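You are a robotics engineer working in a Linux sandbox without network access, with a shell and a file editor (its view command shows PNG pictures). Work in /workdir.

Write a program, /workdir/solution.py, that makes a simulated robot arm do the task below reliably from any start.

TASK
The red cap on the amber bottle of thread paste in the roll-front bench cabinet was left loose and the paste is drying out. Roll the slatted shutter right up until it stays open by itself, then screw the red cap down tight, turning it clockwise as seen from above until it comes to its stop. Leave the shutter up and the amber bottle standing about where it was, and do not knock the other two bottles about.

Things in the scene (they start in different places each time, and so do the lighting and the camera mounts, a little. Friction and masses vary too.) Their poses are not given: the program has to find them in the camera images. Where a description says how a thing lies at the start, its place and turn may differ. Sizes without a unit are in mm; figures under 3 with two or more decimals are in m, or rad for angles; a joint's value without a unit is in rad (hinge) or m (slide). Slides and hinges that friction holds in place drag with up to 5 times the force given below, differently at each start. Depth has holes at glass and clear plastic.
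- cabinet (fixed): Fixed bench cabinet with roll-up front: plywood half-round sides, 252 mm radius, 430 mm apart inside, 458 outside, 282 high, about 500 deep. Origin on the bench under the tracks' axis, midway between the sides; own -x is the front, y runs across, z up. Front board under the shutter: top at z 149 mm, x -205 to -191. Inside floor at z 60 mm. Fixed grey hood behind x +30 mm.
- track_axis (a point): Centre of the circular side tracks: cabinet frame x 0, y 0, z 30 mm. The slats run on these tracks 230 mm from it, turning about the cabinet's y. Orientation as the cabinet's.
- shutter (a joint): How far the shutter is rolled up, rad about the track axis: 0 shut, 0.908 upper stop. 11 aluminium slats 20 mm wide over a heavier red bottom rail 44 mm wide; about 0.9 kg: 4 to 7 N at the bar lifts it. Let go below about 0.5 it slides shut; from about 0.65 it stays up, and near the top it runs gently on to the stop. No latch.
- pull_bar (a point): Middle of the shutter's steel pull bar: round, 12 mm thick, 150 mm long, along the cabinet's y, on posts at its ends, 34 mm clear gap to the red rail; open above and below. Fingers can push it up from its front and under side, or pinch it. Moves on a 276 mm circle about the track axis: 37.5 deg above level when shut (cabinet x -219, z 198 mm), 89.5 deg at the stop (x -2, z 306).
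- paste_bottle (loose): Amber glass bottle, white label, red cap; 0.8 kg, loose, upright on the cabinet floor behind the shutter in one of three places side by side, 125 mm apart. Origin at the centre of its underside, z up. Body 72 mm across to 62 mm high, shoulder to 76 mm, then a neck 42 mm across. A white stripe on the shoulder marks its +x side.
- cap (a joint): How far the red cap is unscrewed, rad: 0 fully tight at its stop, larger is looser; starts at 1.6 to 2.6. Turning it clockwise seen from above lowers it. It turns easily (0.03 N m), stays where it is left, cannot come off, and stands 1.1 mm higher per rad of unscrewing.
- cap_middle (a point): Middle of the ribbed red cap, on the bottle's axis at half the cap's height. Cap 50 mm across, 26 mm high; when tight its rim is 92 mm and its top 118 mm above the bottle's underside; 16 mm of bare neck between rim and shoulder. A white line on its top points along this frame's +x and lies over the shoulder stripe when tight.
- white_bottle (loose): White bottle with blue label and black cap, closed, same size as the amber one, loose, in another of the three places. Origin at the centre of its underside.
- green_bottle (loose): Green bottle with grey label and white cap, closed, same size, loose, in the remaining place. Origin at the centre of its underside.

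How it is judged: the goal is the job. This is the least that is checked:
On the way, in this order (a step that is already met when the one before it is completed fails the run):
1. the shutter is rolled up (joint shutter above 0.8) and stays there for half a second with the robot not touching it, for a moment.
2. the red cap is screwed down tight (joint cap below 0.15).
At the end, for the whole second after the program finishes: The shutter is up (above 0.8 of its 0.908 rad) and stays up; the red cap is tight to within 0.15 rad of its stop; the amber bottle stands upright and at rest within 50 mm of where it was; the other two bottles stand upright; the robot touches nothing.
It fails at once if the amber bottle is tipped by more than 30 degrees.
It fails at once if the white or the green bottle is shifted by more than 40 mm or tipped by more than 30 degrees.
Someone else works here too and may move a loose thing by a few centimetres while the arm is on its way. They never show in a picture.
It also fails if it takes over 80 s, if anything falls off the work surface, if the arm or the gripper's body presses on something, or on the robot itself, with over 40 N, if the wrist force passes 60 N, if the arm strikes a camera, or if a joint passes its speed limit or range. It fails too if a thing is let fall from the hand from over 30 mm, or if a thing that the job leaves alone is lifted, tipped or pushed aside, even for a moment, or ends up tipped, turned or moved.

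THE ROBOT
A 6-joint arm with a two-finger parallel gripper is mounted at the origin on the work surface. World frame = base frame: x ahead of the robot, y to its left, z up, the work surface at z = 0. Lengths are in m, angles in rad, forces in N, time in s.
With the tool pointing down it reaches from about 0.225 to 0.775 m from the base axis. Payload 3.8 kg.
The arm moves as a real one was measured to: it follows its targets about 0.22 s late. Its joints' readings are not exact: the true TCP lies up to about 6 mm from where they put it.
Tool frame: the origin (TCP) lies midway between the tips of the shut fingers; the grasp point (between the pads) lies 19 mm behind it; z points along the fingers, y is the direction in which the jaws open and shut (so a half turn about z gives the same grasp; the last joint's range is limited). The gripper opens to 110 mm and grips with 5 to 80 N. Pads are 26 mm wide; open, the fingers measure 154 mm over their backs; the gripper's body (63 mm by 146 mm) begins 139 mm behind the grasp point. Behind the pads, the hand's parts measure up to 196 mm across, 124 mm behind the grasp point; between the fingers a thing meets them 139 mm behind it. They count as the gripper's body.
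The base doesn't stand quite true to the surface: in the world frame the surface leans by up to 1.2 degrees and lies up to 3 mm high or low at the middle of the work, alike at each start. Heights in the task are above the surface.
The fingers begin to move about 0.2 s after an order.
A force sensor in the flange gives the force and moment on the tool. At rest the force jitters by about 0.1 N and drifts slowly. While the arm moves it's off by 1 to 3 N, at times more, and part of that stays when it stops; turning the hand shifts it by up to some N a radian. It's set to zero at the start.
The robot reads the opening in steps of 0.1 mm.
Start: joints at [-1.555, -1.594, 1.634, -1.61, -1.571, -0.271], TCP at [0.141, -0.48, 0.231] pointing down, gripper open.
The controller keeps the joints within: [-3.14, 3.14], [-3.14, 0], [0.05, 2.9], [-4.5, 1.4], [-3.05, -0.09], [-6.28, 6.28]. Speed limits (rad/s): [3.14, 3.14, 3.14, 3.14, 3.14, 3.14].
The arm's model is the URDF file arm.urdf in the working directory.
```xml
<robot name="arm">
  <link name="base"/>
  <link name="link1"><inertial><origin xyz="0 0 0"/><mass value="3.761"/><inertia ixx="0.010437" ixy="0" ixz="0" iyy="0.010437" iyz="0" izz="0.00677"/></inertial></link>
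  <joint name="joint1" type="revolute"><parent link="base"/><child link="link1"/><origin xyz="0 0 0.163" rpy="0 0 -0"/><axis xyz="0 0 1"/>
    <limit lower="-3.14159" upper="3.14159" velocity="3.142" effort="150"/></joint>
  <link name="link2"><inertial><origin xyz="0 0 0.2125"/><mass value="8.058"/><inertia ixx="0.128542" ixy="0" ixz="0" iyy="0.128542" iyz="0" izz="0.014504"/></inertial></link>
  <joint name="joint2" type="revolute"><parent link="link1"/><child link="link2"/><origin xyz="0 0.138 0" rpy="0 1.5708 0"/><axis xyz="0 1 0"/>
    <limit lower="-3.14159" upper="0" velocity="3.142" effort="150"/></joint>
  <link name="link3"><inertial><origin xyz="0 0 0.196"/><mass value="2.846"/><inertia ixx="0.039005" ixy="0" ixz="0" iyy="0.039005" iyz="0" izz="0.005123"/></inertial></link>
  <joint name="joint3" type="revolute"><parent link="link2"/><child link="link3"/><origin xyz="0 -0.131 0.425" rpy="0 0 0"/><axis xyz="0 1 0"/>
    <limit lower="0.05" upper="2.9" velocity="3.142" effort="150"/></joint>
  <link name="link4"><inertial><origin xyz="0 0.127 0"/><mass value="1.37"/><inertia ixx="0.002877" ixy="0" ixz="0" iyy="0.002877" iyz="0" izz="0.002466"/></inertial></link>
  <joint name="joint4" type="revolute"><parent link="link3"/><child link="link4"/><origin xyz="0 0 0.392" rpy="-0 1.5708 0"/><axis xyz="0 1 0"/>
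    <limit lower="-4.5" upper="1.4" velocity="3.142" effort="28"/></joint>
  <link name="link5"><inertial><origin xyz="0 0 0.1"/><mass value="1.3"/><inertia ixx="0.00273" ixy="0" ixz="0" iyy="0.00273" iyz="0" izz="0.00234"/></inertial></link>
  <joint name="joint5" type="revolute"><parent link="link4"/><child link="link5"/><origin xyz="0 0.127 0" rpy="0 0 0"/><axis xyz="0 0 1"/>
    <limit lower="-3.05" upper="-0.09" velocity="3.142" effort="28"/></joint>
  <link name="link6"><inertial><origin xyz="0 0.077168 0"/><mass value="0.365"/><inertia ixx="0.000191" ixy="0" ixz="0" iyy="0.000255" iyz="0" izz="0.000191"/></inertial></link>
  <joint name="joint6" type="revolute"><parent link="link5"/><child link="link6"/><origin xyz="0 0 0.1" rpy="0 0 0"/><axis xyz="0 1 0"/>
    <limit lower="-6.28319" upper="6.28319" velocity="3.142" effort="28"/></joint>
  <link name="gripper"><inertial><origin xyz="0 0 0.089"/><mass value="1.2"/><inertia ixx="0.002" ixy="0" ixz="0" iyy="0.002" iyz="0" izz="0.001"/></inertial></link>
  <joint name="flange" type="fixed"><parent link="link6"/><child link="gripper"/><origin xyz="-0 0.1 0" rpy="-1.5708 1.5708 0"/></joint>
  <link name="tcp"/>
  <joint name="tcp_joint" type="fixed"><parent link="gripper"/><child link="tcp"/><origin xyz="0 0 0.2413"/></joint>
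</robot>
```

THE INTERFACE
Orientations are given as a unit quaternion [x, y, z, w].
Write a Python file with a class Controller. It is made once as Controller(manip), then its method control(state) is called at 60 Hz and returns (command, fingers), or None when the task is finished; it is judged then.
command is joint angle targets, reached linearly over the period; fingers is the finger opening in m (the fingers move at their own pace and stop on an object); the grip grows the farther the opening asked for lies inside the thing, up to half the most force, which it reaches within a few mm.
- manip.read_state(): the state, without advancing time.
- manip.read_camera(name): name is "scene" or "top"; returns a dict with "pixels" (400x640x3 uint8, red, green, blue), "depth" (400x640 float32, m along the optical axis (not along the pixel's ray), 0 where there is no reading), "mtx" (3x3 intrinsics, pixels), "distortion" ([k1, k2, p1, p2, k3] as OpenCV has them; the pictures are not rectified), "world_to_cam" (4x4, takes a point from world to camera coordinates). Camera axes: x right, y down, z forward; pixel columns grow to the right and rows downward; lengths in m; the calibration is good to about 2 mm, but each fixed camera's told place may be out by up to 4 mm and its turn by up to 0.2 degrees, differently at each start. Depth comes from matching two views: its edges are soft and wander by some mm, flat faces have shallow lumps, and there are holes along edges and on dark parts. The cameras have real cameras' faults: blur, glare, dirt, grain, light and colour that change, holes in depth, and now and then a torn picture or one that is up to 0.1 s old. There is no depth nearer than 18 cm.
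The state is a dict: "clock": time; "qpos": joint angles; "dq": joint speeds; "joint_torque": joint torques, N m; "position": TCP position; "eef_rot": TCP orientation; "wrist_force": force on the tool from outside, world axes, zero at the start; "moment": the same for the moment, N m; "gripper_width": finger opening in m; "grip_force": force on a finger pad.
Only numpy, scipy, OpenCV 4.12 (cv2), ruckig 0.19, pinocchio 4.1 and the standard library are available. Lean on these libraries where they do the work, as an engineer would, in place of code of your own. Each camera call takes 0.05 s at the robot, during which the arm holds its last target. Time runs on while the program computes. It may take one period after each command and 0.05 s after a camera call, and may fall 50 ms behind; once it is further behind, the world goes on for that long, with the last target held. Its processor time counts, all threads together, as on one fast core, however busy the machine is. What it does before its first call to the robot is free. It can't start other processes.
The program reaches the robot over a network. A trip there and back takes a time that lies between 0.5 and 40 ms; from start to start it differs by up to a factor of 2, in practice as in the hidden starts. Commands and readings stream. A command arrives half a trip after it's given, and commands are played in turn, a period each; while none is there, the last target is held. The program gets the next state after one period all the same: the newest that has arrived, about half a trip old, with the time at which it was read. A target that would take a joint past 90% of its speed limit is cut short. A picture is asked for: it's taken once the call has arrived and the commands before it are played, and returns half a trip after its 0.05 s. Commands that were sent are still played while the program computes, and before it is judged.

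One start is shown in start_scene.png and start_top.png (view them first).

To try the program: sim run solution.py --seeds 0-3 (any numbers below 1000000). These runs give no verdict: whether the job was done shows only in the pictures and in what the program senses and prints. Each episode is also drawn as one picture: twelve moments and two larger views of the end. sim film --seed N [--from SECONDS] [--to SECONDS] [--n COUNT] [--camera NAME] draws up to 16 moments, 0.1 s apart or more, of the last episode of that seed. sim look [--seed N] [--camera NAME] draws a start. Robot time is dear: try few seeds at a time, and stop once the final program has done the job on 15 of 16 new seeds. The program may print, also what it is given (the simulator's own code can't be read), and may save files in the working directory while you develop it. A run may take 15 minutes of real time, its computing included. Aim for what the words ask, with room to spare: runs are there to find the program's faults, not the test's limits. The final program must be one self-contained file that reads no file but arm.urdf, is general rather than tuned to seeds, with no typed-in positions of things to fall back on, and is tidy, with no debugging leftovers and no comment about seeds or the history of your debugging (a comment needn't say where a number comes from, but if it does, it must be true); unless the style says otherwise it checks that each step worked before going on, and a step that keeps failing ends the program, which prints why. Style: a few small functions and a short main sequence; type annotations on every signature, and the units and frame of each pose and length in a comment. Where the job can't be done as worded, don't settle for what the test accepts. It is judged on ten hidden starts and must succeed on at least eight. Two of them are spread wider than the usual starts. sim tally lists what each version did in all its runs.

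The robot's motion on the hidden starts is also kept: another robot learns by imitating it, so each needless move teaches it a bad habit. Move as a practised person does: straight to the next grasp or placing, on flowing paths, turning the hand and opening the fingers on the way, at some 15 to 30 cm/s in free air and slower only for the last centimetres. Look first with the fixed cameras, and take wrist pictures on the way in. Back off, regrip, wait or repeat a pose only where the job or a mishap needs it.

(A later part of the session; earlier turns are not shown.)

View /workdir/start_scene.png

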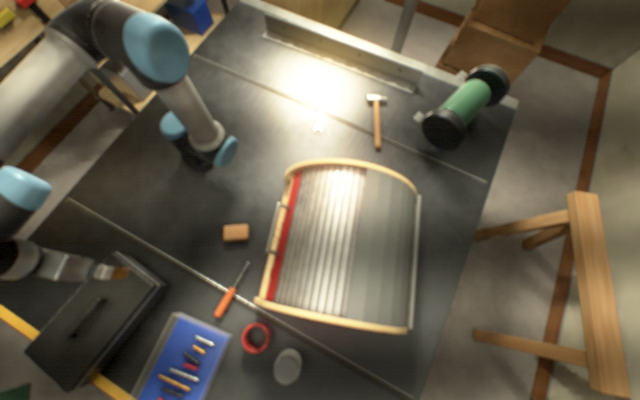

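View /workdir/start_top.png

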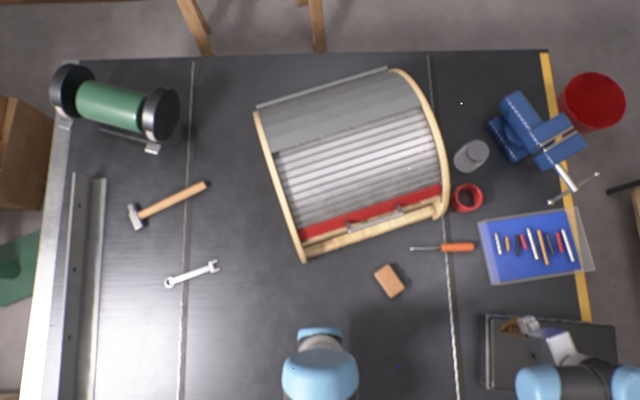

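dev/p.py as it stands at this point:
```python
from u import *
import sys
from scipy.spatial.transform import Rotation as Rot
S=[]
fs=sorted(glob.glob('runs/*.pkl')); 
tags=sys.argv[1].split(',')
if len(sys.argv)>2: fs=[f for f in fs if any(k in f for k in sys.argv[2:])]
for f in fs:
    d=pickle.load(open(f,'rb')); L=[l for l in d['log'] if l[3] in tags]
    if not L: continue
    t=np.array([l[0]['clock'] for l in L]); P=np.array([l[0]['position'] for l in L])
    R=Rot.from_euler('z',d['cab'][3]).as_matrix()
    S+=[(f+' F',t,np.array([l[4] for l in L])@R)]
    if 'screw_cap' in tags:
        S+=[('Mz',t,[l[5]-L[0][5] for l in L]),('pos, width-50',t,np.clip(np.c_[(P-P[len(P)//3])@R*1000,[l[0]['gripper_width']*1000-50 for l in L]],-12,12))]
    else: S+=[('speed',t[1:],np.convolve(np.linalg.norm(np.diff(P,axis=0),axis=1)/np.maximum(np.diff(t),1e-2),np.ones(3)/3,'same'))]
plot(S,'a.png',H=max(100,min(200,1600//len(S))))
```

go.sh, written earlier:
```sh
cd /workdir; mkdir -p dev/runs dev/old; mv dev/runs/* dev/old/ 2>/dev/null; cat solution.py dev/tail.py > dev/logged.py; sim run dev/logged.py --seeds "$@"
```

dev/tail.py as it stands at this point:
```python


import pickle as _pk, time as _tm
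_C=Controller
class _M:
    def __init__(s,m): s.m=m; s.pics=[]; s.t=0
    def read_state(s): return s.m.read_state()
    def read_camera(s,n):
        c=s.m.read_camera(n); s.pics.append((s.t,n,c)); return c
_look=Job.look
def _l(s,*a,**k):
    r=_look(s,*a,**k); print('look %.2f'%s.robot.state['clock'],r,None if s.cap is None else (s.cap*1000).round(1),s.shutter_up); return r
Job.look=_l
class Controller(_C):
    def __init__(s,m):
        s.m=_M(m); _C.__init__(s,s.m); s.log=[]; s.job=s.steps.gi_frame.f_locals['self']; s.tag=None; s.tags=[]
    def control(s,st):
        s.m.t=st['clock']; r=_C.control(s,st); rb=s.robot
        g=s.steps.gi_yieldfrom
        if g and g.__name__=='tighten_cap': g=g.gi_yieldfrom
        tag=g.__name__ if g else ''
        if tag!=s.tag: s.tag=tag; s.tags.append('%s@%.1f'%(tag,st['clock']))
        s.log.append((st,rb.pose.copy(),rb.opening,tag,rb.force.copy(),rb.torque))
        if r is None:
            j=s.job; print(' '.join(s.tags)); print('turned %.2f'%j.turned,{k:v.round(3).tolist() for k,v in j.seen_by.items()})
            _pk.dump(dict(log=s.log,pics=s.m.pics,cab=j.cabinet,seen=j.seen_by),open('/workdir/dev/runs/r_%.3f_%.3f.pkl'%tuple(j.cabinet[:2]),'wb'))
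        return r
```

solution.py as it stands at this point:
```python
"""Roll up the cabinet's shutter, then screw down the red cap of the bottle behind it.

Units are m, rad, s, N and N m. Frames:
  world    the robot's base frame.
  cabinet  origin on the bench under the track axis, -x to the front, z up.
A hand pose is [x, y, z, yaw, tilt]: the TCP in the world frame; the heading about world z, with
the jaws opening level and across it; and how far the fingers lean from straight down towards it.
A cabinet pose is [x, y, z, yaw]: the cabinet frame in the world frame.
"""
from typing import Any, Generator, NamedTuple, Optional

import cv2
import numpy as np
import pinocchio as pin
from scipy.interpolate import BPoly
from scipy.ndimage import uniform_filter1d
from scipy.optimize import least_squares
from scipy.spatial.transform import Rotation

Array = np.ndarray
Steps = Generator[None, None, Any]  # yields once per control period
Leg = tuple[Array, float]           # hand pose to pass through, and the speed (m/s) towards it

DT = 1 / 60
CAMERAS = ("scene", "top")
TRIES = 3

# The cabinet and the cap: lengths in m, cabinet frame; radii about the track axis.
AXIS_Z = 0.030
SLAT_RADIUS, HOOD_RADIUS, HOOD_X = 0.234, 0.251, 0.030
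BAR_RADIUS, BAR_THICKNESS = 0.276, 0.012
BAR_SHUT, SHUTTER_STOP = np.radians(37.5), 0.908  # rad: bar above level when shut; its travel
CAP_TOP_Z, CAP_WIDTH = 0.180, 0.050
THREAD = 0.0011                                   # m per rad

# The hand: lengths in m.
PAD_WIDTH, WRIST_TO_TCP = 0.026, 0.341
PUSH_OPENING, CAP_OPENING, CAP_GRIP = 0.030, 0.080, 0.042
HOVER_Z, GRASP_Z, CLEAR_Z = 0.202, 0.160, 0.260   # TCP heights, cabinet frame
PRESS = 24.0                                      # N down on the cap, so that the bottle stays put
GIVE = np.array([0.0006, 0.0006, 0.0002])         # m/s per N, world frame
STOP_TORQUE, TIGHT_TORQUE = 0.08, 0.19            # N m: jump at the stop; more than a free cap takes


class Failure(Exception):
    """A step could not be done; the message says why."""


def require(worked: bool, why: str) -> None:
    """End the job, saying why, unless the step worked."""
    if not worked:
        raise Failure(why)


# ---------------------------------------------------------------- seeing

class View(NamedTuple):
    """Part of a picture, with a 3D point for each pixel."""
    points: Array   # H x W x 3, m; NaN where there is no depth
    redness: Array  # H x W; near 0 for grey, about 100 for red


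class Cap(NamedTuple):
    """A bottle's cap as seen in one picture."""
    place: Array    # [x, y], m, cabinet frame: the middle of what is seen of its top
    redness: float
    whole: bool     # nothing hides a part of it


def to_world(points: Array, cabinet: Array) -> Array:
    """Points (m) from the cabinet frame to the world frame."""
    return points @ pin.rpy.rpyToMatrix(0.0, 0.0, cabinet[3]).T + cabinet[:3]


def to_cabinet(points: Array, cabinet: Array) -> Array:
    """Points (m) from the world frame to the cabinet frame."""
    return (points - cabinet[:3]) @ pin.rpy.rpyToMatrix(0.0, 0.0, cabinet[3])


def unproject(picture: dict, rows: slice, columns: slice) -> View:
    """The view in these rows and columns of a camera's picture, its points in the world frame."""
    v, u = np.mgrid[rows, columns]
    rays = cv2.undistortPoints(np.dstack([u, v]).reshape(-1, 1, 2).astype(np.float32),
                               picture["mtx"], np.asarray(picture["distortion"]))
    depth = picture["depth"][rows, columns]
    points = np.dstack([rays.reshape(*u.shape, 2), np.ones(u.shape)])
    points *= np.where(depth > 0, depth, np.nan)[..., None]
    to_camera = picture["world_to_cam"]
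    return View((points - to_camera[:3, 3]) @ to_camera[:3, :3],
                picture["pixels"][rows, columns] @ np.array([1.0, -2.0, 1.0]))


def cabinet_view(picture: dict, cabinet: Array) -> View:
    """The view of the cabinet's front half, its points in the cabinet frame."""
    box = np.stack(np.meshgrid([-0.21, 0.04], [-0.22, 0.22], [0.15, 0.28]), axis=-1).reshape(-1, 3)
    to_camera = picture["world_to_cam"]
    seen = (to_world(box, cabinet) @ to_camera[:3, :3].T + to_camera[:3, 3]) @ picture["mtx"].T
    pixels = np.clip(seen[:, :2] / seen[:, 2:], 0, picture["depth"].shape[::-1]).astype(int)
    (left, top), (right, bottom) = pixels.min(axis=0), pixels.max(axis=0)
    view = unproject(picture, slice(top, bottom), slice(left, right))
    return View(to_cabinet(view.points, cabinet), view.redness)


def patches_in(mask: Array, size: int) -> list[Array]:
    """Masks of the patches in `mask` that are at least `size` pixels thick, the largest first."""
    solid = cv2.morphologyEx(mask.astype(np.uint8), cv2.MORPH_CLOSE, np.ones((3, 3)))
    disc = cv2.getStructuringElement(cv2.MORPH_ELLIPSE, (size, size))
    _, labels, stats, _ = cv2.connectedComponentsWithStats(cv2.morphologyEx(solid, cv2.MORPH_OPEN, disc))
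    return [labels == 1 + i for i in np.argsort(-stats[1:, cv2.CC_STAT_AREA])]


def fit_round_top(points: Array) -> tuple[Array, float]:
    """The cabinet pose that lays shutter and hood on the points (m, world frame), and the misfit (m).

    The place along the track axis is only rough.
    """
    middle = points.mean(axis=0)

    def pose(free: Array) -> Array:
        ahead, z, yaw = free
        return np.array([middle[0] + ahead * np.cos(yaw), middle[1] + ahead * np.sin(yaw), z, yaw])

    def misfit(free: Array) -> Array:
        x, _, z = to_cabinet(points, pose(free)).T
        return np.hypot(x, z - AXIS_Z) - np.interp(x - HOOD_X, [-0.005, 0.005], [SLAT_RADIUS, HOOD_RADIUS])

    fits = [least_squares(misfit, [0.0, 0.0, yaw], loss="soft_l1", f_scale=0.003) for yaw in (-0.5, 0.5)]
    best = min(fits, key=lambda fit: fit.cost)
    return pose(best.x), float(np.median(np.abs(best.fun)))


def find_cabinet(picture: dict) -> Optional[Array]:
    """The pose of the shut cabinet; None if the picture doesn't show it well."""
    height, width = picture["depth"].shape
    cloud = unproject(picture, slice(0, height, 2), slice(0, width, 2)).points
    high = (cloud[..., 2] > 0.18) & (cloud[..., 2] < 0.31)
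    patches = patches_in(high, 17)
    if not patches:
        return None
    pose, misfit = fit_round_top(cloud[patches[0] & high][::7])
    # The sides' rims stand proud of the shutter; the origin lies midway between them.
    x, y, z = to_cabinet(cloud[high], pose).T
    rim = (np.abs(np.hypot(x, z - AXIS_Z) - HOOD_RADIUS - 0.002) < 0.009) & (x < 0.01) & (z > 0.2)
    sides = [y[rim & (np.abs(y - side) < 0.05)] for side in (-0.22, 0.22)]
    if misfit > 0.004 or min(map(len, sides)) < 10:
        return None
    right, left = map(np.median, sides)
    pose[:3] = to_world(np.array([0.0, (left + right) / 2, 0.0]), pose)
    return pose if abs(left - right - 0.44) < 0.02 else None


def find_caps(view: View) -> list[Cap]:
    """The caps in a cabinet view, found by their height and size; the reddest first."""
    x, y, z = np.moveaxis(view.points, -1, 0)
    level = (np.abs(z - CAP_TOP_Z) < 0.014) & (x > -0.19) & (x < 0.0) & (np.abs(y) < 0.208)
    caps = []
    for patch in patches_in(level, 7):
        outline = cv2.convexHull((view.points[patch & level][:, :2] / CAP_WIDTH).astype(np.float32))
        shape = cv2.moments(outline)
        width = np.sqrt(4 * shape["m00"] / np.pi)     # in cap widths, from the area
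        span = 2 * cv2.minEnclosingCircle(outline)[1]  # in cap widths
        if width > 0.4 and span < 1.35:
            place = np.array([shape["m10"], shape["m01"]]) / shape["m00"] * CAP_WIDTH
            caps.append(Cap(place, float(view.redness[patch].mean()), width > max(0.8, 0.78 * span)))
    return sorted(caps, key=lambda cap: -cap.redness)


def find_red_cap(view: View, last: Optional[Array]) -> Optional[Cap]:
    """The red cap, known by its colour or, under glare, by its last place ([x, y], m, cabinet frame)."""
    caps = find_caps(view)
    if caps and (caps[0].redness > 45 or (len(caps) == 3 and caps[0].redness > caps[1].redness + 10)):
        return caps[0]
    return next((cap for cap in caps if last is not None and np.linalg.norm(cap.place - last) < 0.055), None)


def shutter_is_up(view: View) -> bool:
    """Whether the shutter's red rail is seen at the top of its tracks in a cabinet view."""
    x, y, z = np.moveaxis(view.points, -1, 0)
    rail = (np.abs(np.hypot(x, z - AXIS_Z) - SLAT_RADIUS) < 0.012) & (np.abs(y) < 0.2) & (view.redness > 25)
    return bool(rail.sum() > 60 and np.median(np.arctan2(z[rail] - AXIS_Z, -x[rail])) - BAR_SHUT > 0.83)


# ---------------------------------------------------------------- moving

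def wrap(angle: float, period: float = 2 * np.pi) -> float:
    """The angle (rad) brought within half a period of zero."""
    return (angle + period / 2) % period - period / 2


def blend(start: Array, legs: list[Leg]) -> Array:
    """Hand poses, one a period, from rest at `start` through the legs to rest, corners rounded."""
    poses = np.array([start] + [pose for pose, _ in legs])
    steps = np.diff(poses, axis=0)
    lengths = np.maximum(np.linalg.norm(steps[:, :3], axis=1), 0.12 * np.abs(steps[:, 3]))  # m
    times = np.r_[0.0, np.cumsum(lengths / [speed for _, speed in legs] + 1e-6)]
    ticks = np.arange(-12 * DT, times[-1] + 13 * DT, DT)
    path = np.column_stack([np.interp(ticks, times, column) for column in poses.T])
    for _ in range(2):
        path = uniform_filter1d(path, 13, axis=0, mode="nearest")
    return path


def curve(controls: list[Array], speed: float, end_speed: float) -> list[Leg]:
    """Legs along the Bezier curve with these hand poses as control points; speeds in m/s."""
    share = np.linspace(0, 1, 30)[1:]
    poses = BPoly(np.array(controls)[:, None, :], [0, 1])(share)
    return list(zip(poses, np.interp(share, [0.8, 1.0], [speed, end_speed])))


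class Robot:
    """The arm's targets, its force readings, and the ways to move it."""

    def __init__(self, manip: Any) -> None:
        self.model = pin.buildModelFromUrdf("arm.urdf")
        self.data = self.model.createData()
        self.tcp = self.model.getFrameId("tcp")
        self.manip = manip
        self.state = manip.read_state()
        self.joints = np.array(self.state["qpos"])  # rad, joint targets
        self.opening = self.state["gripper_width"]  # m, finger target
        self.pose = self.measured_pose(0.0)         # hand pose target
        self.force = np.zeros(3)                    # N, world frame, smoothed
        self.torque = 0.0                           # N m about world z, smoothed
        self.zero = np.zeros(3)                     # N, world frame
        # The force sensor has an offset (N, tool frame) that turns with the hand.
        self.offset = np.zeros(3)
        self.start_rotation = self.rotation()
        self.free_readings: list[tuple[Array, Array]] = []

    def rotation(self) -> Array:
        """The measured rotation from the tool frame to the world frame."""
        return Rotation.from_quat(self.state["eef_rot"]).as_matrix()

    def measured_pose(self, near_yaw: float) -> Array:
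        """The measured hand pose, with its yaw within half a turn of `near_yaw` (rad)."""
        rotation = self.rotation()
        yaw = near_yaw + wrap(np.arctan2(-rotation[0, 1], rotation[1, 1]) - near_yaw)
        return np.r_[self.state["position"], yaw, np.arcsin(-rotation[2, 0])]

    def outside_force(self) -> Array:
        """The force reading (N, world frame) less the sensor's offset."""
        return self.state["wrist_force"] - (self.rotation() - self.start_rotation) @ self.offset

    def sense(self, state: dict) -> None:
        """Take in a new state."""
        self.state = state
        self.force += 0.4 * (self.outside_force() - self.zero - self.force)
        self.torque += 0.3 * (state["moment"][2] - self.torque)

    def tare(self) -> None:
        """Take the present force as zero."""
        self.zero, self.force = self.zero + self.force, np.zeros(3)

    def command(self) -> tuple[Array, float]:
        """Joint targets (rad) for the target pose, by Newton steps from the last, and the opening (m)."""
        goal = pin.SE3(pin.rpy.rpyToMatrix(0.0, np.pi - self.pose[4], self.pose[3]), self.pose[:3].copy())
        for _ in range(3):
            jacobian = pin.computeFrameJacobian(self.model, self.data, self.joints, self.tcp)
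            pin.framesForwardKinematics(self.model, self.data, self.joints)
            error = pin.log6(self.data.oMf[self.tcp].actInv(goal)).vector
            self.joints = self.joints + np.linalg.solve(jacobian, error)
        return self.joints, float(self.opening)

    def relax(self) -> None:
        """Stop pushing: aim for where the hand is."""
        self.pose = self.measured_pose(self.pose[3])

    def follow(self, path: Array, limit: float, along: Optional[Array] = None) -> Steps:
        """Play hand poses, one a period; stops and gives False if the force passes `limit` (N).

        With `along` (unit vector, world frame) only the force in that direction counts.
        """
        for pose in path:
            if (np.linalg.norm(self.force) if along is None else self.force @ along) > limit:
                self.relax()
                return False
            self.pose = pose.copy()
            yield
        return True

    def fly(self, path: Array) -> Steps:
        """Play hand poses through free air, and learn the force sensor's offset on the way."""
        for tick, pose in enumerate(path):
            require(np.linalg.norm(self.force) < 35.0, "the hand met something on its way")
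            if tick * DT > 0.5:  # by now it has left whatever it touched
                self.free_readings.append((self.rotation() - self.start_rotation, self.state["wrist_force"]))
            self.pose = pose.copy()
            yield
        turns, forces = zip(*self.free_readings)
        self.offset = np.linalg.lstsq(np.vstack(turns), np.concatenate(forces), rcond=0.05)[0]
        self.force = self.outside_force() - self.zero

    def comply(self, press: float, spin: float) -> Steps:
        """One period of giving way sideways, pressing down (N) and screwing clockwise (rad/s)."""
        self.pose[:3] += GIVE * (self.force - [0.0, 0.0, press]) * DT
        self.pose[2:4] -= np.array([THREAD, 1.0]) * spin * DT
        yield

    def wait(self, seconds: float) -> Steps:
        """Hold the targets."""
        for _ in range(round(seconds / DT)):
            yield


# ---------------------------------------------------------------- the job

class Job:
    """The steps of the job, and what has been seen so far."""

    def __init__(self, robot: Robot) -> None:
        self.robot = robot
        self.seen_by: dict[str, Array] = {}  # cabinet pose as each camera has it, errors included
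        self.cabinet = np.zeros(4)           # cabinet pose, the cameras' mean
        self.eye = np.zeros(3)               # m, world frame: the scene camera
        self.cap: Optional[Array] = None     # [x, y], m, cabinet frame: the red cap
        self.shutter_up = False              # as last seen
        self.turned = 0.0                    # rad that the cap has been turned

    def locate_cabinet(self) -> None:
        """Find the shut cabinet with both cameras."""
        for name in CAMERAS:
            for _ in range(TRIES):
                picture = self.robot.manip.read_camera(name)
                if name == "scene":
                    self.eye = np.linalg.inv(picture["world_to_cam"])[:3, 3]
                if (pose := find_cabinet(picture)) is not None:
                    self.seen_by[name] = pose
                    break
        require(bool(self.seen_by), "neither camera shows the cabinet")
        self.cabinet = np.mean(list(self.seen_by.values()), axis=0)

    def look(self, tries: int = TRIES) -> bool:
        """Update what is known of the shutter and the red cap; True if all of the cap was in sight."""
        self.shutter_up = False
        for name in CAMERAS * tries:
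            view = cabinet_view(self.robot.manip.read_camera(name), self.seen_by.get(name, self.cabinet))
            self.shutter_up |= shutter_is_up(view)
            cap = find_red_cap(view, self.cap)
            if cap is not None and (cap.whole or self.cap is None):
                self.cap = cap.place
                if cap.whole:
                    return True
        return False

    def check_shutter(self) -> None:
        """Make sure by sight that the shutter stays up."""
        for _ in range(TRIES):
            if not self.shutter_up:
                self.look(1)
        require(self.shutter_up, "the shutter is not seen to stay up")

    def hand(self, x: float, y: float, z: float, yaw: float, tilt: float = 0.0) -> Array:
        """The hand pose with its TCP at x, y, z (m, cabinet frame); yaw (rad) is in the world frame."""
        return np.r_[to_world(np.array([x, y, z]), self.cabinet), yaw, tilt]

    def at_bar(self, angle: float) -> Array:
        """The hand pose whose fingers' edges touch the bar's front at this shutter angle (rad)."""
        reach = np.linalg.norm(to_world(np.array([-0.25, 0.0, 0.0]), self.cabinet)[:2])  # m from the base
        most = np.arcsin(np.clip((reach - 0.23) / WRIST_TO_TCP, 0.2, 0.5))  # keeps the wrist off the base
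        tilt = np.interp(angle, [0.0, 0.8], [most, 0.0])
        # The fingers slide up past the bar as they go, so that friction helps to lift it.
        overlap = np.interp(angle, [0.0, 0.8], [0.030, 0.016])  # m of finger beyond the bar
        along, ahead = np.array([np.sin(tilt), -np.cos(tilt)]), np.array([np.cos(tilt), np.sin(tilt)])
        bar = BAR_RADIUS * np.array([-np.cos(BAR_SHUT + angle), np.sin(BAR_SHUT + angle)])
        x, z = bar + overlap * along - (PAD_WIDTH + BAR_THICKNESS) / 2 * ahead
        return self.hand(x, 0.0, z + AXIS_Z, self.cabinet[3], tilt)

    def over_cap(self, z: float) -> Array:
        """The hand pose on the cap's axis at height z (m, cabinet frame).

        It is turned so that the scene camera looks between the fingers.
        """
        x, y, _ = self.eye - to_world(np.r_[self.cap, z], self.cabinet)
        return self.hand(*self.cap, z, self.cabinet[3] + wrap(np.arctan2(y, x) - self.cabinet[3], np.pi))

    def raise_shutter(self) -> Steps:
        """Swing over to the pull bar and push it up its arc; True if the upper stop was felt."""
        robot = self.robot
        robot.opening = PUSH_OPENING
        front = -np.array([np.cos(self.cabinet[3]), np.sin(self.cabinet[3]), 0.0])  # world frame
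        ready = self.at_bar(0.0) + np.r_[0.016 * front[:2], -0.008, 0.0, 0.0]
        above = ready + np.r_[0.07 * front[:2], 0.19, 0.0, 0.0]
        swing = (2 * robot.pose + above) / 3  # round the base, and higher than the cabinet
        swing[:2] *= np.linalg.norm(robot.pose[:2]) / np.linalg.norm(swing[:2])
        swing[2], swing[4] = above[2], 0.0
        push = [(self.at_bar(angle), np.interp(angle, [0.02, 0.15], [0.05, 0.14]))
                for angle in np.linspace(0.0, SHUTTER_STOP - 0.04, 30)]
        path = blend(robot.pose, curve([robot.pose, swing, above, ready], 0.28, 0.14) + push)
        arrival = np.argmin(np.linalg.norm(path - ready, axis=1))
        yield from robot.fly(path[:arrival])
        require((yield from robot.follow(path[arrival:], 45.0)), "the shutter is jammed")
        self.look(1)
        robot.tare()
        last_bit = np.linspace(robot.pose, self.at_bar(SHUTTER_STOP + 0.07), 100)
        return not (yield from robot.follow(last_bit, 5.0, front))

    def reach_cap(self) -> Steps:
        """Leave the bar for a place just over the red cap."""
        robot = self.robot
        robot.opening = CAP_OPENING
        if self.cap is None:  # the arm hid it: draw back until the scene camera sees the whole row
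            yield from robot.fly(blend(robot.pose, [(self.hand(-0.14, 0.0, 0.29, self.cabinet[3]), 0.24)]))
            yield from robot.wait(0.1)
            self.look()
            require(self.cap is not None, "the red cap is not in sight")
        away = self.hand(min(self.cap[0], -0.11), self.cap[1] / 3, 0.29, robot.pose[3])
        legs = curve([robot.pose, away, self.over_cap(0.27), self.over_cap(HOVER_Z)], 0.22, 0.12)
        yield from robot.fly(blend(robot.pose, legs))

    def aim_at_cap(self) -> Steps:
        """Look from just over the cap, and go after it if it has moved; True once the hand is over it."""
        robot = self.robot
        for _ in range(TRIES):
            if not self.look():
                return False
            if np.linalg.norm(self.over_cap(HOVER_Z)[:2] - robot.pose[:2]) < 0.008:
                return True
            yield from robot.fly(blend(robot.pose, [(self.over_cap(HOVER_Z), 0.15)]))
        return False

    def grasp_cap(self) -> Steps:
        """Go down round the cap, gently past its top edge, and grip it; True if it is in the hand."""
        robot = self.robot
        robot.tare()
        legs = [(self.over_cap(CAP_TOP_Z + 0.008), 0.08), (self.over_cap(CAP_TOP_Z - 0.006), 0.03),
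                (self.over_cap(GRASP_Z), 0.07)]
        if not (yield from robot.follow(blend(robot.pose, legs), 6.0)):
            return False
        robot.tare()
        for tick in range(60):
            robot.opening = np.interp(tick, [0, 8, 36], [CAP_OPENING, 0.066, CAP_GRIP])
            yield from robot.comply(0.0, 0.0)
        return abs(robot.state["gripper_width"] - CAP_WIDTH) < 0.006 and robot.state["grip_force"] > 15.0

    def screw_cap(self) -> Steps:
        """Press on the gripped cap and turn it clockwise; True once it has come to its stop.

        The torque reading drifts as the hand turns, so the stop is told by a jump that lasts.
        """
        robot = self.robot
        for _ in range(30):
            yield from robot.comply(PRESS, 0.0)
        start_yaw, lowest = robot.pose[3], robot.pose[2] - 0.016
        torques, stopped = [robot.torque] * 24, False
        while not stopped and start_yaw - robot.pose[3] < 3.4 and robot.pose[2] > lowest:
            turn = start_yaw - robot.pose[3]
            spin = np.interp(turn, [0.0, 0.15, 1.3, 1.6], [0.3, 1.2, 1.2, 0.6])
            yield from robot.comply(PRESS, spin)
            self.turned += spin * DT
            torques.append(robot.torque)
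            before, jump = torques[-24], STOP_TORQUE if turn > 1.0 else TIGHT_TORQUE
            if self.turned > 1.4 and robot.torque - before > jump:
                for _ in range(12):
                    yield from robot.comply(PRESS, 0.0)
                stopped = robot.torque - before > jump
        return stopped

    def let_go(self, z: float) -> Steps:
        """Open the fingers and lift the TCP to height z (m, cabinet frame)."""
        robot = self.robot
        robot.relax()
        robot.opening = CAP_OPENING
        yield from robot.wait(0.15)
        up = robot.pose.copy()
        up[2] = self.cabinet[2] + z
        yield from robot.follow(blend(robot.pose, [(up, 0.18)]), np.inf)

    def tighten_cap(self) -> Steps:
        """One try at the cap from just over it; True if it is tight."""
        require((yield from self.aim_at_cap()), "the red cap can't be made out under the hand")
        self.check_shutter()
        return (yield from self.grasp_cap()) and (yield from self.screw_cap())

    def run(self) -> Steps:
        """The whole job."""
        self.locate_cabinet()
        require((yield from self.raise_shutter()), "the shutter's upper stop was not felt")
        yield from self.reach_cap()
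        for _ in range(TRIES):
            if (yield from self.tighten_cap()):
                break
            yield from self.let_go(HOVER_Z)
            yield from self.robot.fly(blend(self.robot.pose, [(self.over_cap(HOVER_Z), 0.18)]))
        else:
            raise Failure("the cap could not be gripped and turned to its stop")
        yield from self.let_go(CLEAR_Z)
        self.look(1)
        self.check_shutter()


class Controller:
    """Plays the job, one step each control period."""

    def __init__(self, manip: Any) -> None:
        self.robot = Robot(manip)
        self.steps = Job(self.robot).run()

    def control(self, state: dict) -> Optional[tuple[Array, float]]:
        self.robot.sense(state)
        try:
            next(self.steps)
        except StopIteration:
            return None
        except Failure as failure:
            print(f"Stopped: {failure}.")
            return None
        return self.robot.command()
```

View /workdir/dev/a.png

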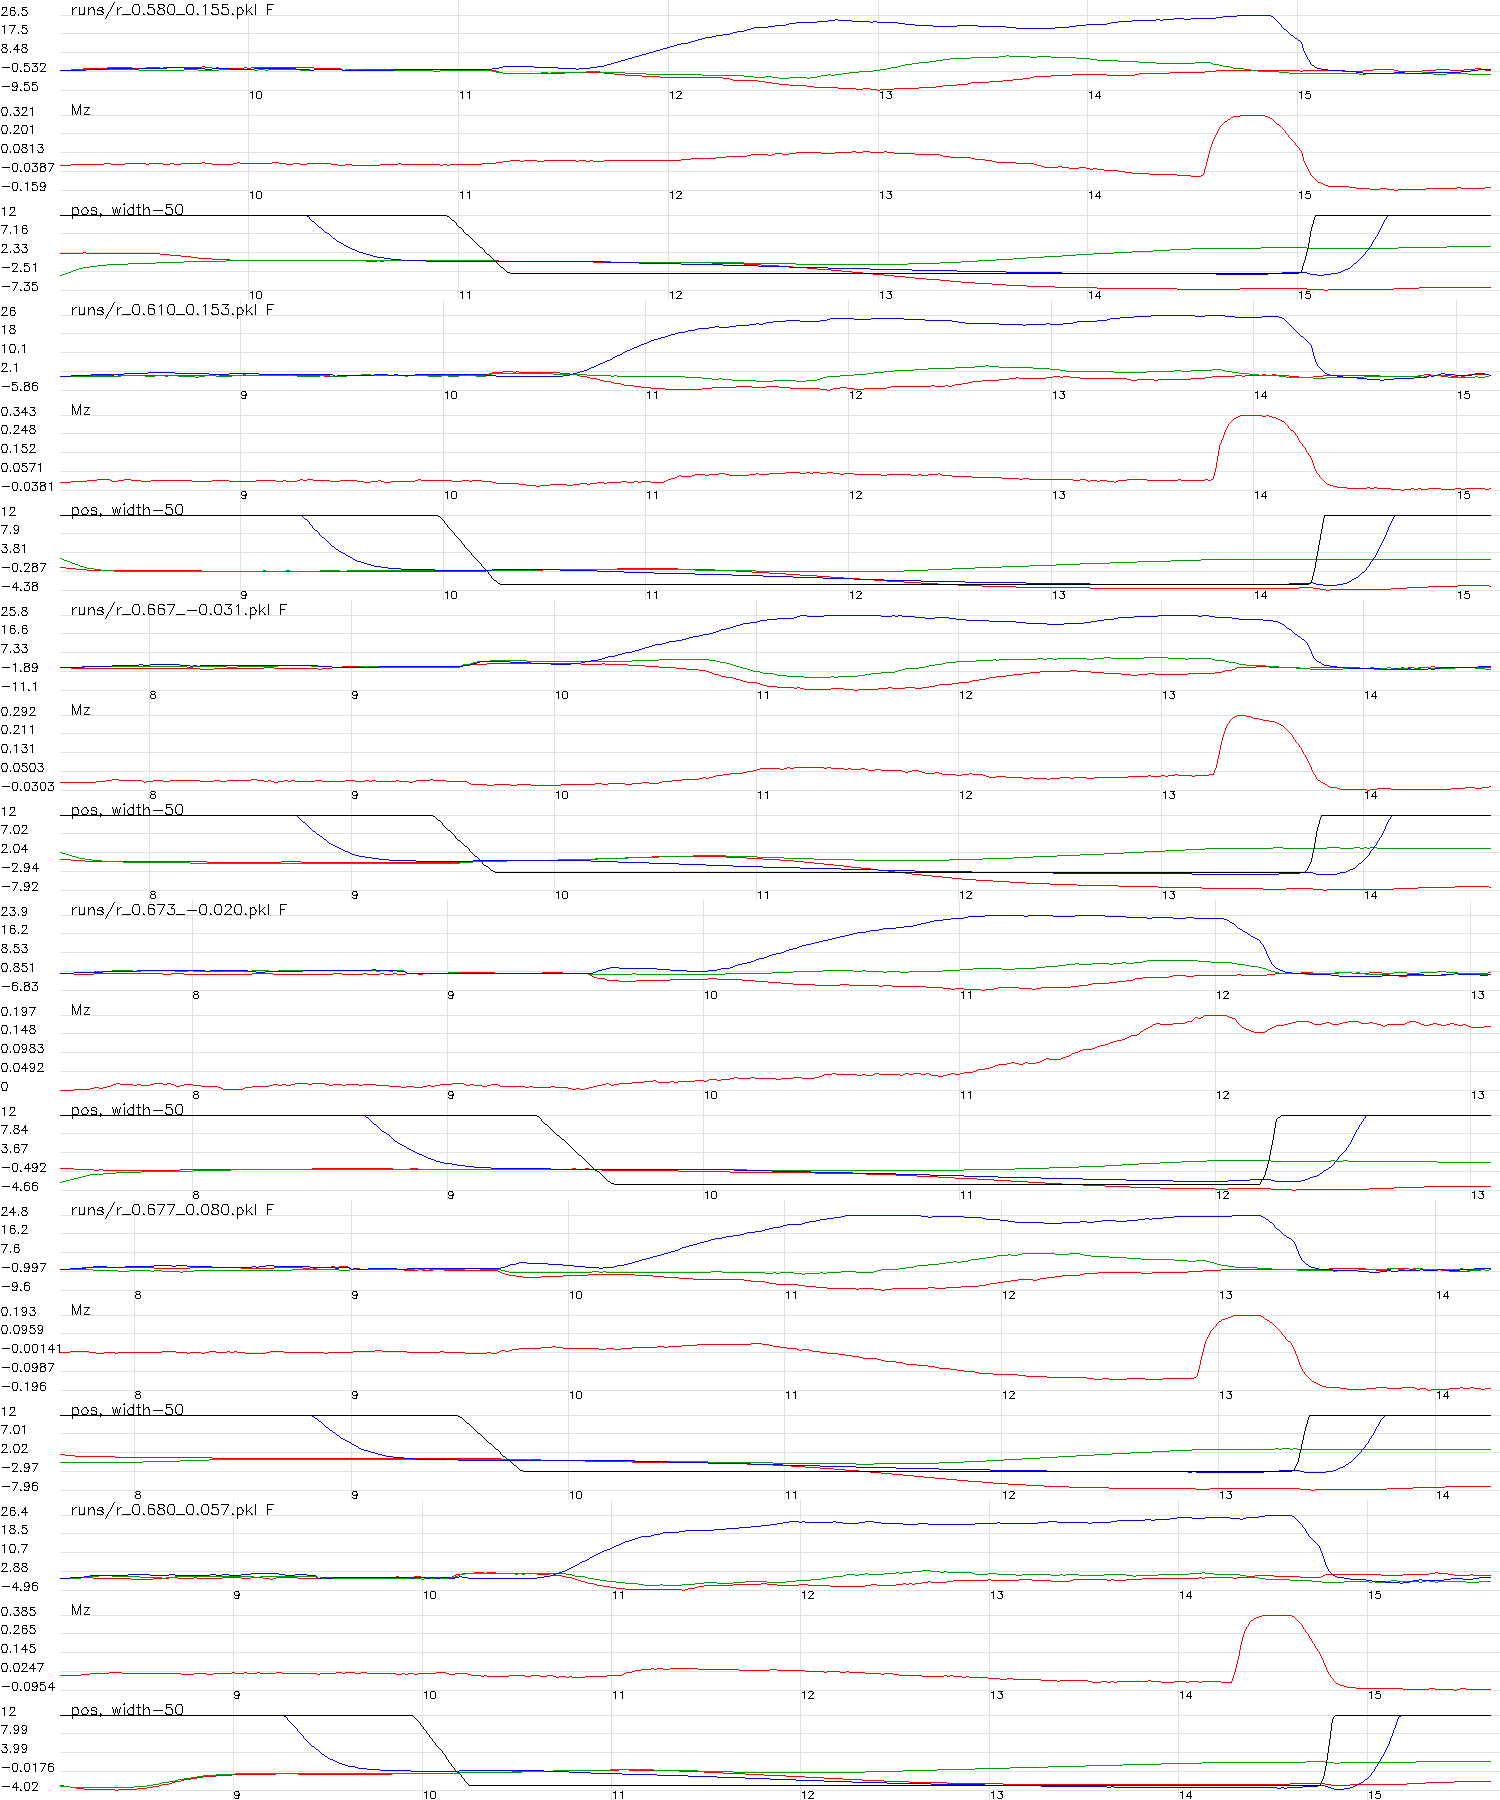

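```bash
cd /workdir; python3 - <<'E'
s=open('solution.py').read()
def rep(a,b):
    global s
    assert s.count(a)==1,a
    s=s.replace(a,b)
def between(a,b,new):
    global s
    i=s.index(a); j=s.index(b,i); s=s[:i]+new+s[j:]
rep("GIVE = np.array([0.0006, 0.0006, 0.0002])","GIVE = np.array([0.0008, 0.0008, 0.0002])")
rep("STOP_TORQUE, TIGHT_TORQUE = 0.08, 0.19            # N m: jump at the stop; more than a free cap takes",
    "STOP_TORQUE, TIGHT_TORQUE = 0.11, 0.17            # N m: least jump at the stop; more than a free cap takes")
rep("THREAD = 0.0011                                   # m per rad\n","THREAD = 0.0011                                   # m per rad\nPLACE_WIDTH, SIDE_ROOM = 0.125, 0.090             # between bottles' places; from a place to a wall\n")
rep("""        self.shutter_up = False              # as last seen
""","""        self.heading = 0.0                   # rad, cabinet frame: the hand's yaw for the grasp
        self.shutter_up = False              # as last seen
""")
rep("""                self.cap = cap.place
""","""                self.cap = cap.place
                self.heading = grasp_heading(cap.place, self.eye, self.heading)
""")
rep("# m, world frame: the scene camera","# m, cabinet frame: the scene camera")
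between("    def locate_cabinet","    def look(",'''    def locate_cabinet(self) -> None:
        """Find the shut cabinet with both cameras."""
        pictures = {}
        for name in CAMERAS:
            for _ in range(TRIES):
                pictures[name] = self.robot.manip.read_camera(name)
                if (pose := find_cabinet(pictures[name])) is not None:
                    self.seen_by[name] = pose
                    break
        require(bool(self.seen_by), "neither camera shows the cabinet")
        self.cabinet = np.mean(list(self.seen_by.values()), axis=0)
        self.eye = to_cabinet(np.linalg.inv(pictures["scene"]["world_to_cam"])[:3, 3], self.cabinet)

''')
rep("class Job:\n",'''def grasp_heading(cap: Array, eye: Array, near: float) -> float:
    """The hand's yaw (rad, cabinet frame), about `near`, for the cap at [x, y] (m, cabinet frame).

    It lets the camera at `eye` (m, cabinet frame) look between the fingers, as far as that leaves
    the open hand clear of the pull bar, the walls and the other bottles.
    """
    facing = near + wrap(np.arctan2(eye[1] - cap[1], eye[0] - cap[0]) - near, np.pi)
    away = np.linspace(-np.pi / 2, np.pi / 2, 37)
    sin, cos = np.abs(np.sin(facing + away)), np.abs(np.cos(facing + away))
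    behind = -0.008 - cap[0] - ((CAP_OPENING / 2 + 0.043) * sin + PAD_WIDTH / 2 * cos)  # m, jaw slides to bar
    beside = SIDE_ROOM - abs(wrap(cap[1], PLACE_WIDTH)) - ((CAP_OPENING / 2 + 0.022) * cos + PAD_WIDTH / 2 * sin)
    room = np.minimum(np.minimum(behind, beside), 0.010)  # m; this much is enough
    return float(facing + away[np.argmax(room - 0.002 * np.abs(away))])


class Job:
''')
between("    def hand(self","    def at_bar",'''    def hand(self, x: float, y: float, z: float, yaw: float = 0.0, tilt: float = 0.0) -> Array:
        """The hand pose for a TCP (m), yaw and tilt (rad) given in the cabinet frame."""
        return np.r_[to_world(np.array([x, y, z]), self.cabinet), self.cabinet[3] + yaw, tilt]

''')
rep("z + AXIS_Z, self.cabinet[3], tilt)","z + AXIS_Z, tilt=tilt)")
between("    def over_cap","    def raise_shutter",'''    def over_cap(self, z: float) -> Array:
        """The hand pose on the cap's axis with the TCP at height z (m, cabinet frame)."""
        return self.hand(*self.cap, z, self.heading)

    def lifted(self, z: float) -> Array:
        """The present hand pose with the TCP at height z (m, cabinet frame)."""
        return np.r_[self.robot.pose[:2], self.cabinet[2] + z, self.robot.pose[3:]]

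''')
rep('''        require((yield from robot.follow(path[arrival:], 45.0)), "the shutter is jammed")
''','''        if not (yield from robot.follow(path[arrival:], 45.0)):
            return False
''')
between("    def reach_cap","    def grasp_cap",'''    def draw_back_and_look(self) -> Steps:
        """Take the hand to where it hides none of the bottles, and find the red cap."""
        robot = self.robot
        aside = self.hand(-0.17, 0.0, 0.29)
        yield from robot.fly(blend(robot.pose, curve([robot.pose, self.lifted(0.29), aside], 0.25, 0.25)))
        yield from robot.wait(0.1)
        require(self.look(), "the red cap is not in sight")

    def hover(self) -> Steps:
        """Curve over and down to a place just above the red cap."""
        robot = self.robot
        height = np.interp(robot.pose[2] - self.cabinet[2], [HOVER_Z, 0.29], [HOVER_Z, 0.27])  # m
        x, y, z = to_cabinet(robot.pose[:3], self.cabinet)
        off_bar = self.hand(min(x, -0.11), y + (self.cap[1] - y) / 3, z, robot.pose[3] - self.cabinet[3])
        legs = curve([robot.pose, off_bar, self.over_cap(height), self.over_cap(HOVER_Z)], 0.22, 0.12)
        yield from robot.fly(blend(robot.pose, legs))

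    def reach_cap(self) -> Steps:
        """Go to just above the red cap, look again, and go after it if it has been moved."""
        self.robot.opening = CAP_OPENING
        if self.cap is None:
            yield from self.draw_back_and_look()
        yield from self.hover()
        if not self.look():
            yield from self.draw_back_and_look()
        self.check_shutter()
        if np.linalg.norm(self.over_cap(HOVER_Z)[:3] - self.robot.pose[:3]) > 0.008:
            yield from self.hover()

''')
rep("for tick in range(60):","for tick in range(52):")
rep("[0, 8, 36]","[0, 6, 32]")
between("    def screw_cap","class Controller",'''    def screw_cap(self) -> Steps:
        """Press on the gripped cap and turn it clockwise; True once it has come to its stop.

        The torque reading drifts as the hand turns, so the stop is told by a sudden jump that lasts.
        """
        robot = self.robot
        for _ in range(20):  # overdo the press for a moment, to build it up quickly
            yield from robot.comply(1.5 * PRESS, 0.0)
        lowest, turn, torques = robot.pose[2] - 0.016, 0.0, [robot.torque]
        while turn < 3.4 and robot.pose[2] > lowest:
            spin = min(np.interp(turn, [0.0, 0.15], [0.3, 1.2]), np.interp(self.turned, [1.2, 1.6], [1.2, 0.7]))
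            yield from robot.comply(PRESS, spin)
            turn += spin * DT
            self.turned += spin * DT
            torques.append(robot.torque)
            # Early in a turn the cap's own drag sets in, and only more than that means it is tight.
            before, jump = (torques[-14], STOP_TORQUE) if turn > 0.6 else (torques[0], TIGHT_TORQUE)
            if self.turned > 1.4 and robot.torque - before > jump:
                for _ in range(10):
                    yield from robot.comply(PRESS, 0.0)
                if robot.torque - before > jump:
                    return True
        return False

    def let_go(self) -> Steps:
        """Open the fingers and lift them clear; gives the torque (N m) that they were holding."""
        robot = self.robot
        held = robot.torque
        robot.relax()
        robot.opening = CAP_OPENING
        yield from robot.wait(0.15)
        yield from robot.follow(blend(robot.pose, [(self.lifted(CLEAR_Z), 0.18)]), np.inf)
        return held - robot.torque

    def tighten_cap(self) -> Steps:
        """One try at the cap, ending clear of it; True if it is tight."""
        yield from self.reach_cap()
        stopped = (yield from self.grasp_cap()) and (yield from self.screw_cap())
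        held = yield from self.let_go()
        return stopped and held > TIGHT_TORQUE

    def run(self) -> Steps:
        """The whole job."""
        self.locate_cabinet()
        yield from attempt(self.raise_shutter, "the shutter could not be pushed to its stop")
        yield from attempt(self.tighten_cap, "the cap could not be gripped and turned to its stop")
        self.shutter_up = False
        self.check_shutter()


''')
rep('''        raise Failure(why)

''','''        raise Failure(why)


def attempt(step: Callable[[], Steps], why: str) -> Steps:
    """Do a step until it says it worked; end the job, saying why, if it keeps failing."""
    for _ in range(TRIES):
        if (yield from step()):
            return
    raise Failure(why)

''')
rep("Any, Generator","Any, Callable, Generator")
open('solution.py','w').write(s)
s=open('dev/tail.py').read()
s=s.replace("        if g and g.__name__=='tighten_cap': g=g.gi_yieldfrom\n","        while g and g.__name__ in('tighten_cap','attempt'): g=g.gi_yieldfrom\n")
s=s.replace("class Controller(_C)","_lg=Job.let_go\ndef let_go(s):\n    r=yield from _lg(s); print('held %.2f q6 %.2f'%(r,s.robot.joints[5])); return r\nJob.let_go=let_go\nclass Controller(_C)")
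open('dev/tail.py','w').write(s)
E
bash dev/go.sh 6,9,10,11,12,13 | grep -v drawn; cd dev;  python3 p.py grasp_cap,screw_cap,let_go
```

View /workdir/dev/a.png

```text
seed 6: ran (14.94 s)
  peaks (forces smoothed over 0.04 s; joint_speed as a share of its limit): {'wrist_N': 25.82, 'joint_speed': 0.62}
  printed:
    look 5.08 True [-109.5  119.5] True
    look 7.48 True [-109.1  120. ] True
    held 0.48 q6 3.01
    look 13.46 False [-109.1  120. ] True
    raise_shutter@0.0 reach_cap@6.0 grasp_cap@7.5 screw_cap@9.7 let_go@12.3 @13.5
    turned 1.99 {'scene': [0.675, -0.021, 0.001, 0.249], 'top': [0.671, -0.019, -0.002, 0.245]}
seed 9: ran (15.48 s)
  peaks (forces smoothed over 0.04 s; joint_speed as a share of its limit): {'wrist_N': 26.21, 'joint_speed': 0.52}
  printed:
    look 5.38 True [-114.     6.7] True
    look 7.42 True [-110.7    7.6] True
    held 0.41 q6 3.35
    look 14.10 True [-107.5    6.3] True
    raise_shutter@0.0 reach_cap@6.1 grasp_cap@7.4 screw_cap@9.6 let_go@12.9 @14.1
    turned 2.49 {'scene': [0.639, 0.009, -0.002, -0.12], 'top': [0.647, 0.01, -0.003, -0.12]}
seed 10: ran (15.03 s)
  peaks (forces smoothed over 0.04 s; joint_speed as a share of its limit): {'wrist_N': 25.71, 'joint_speed': 0.63}
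  printed:
    look 5.22 True [-120.   125.2] True
    look 7.50 True [-119.2  124.8] True
    held 0.37 q6 3.16
    look 13.55 False [-119.2  124.8] True
    raise_shutter@0.0 reach_cap@6.0 grasp_cap@7.5 screw_cap@9.7 let_go@12.4 @13.6
    turned 2.05 {'scene': [0.671, 0.019, -0.003, 0.197], 'top': [0.667, 0.018, -0.002, 0.197]}
seed 11: ran (16.47 s)
  peaks (forces smoothed over 0.04 s; joint_speed as a share of its limit): {'wrist_N': 27.27, 'joint_speed': 0.38}
  printed:
    look 5.57 True [-103.9 -120. ] True
    look 7.97 True [-103.1 -119.6] True
    held 0.36 q6 3.20
    look 15.07 True [-102.1 -119.8] True
    raise_shutter@0.0 reach_cap@6.6 grasp_cap@8.0 screw_cap@10.2 let_go@13.9 @15.1
    turned 2.79 {'scene': [0.617, 0.035, -0.006, -0.281], 'top': [0.616, 0.035, -0.003, -0.287]}
seed 12: ran (16.61 s)
  peaks (forces smoothed over 0.04 s; joint_speed as a share of its limit): {'wrist_N': 27.14, 'joint_speed': 0.64}
  printed:
    look 5.95 True [-112.8  132.4] True
    look 8.29 True [-111.7  134.9] True
    held 0.47 q6 4.34
    look 15.22 True [-111.6  134. ] True
    raise_shutter@0.0 reach_cap@6.8 grasp_cap@8.3 screw_cap@10.5 let_go@14.1 @15.2
    turned 2.67 {'scene': [0.692, 0.172, -0.007, -0.109], 'top': [0.69, 0.176, -0.002, -0.108]}
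seed 13: ran (15.69 s)
  peaks (forces smoothed over 0.04 s; joint_speed as a share of its limit): {'wrist_N': 26.61, 'joint_speed': 0.55}
  printed:
    look 5.48 True [-119.     7.3] True
    look 7.46 True [-119.1    8.2] True
    held 0.49 q6 3.61
    look 14.30 True [-120.     6.7] True
    raise_shutter@0.0 reach_cap@6.1 grasp_cap@7.5 screw_cap@9.7 let_go@13.2 @14.3
    turned 2.61 {'scene': [0.652, 0.075, -0.004, 0.019], 'top': [0.659, 0.082, -0.001, 0.029]}
6 run
```

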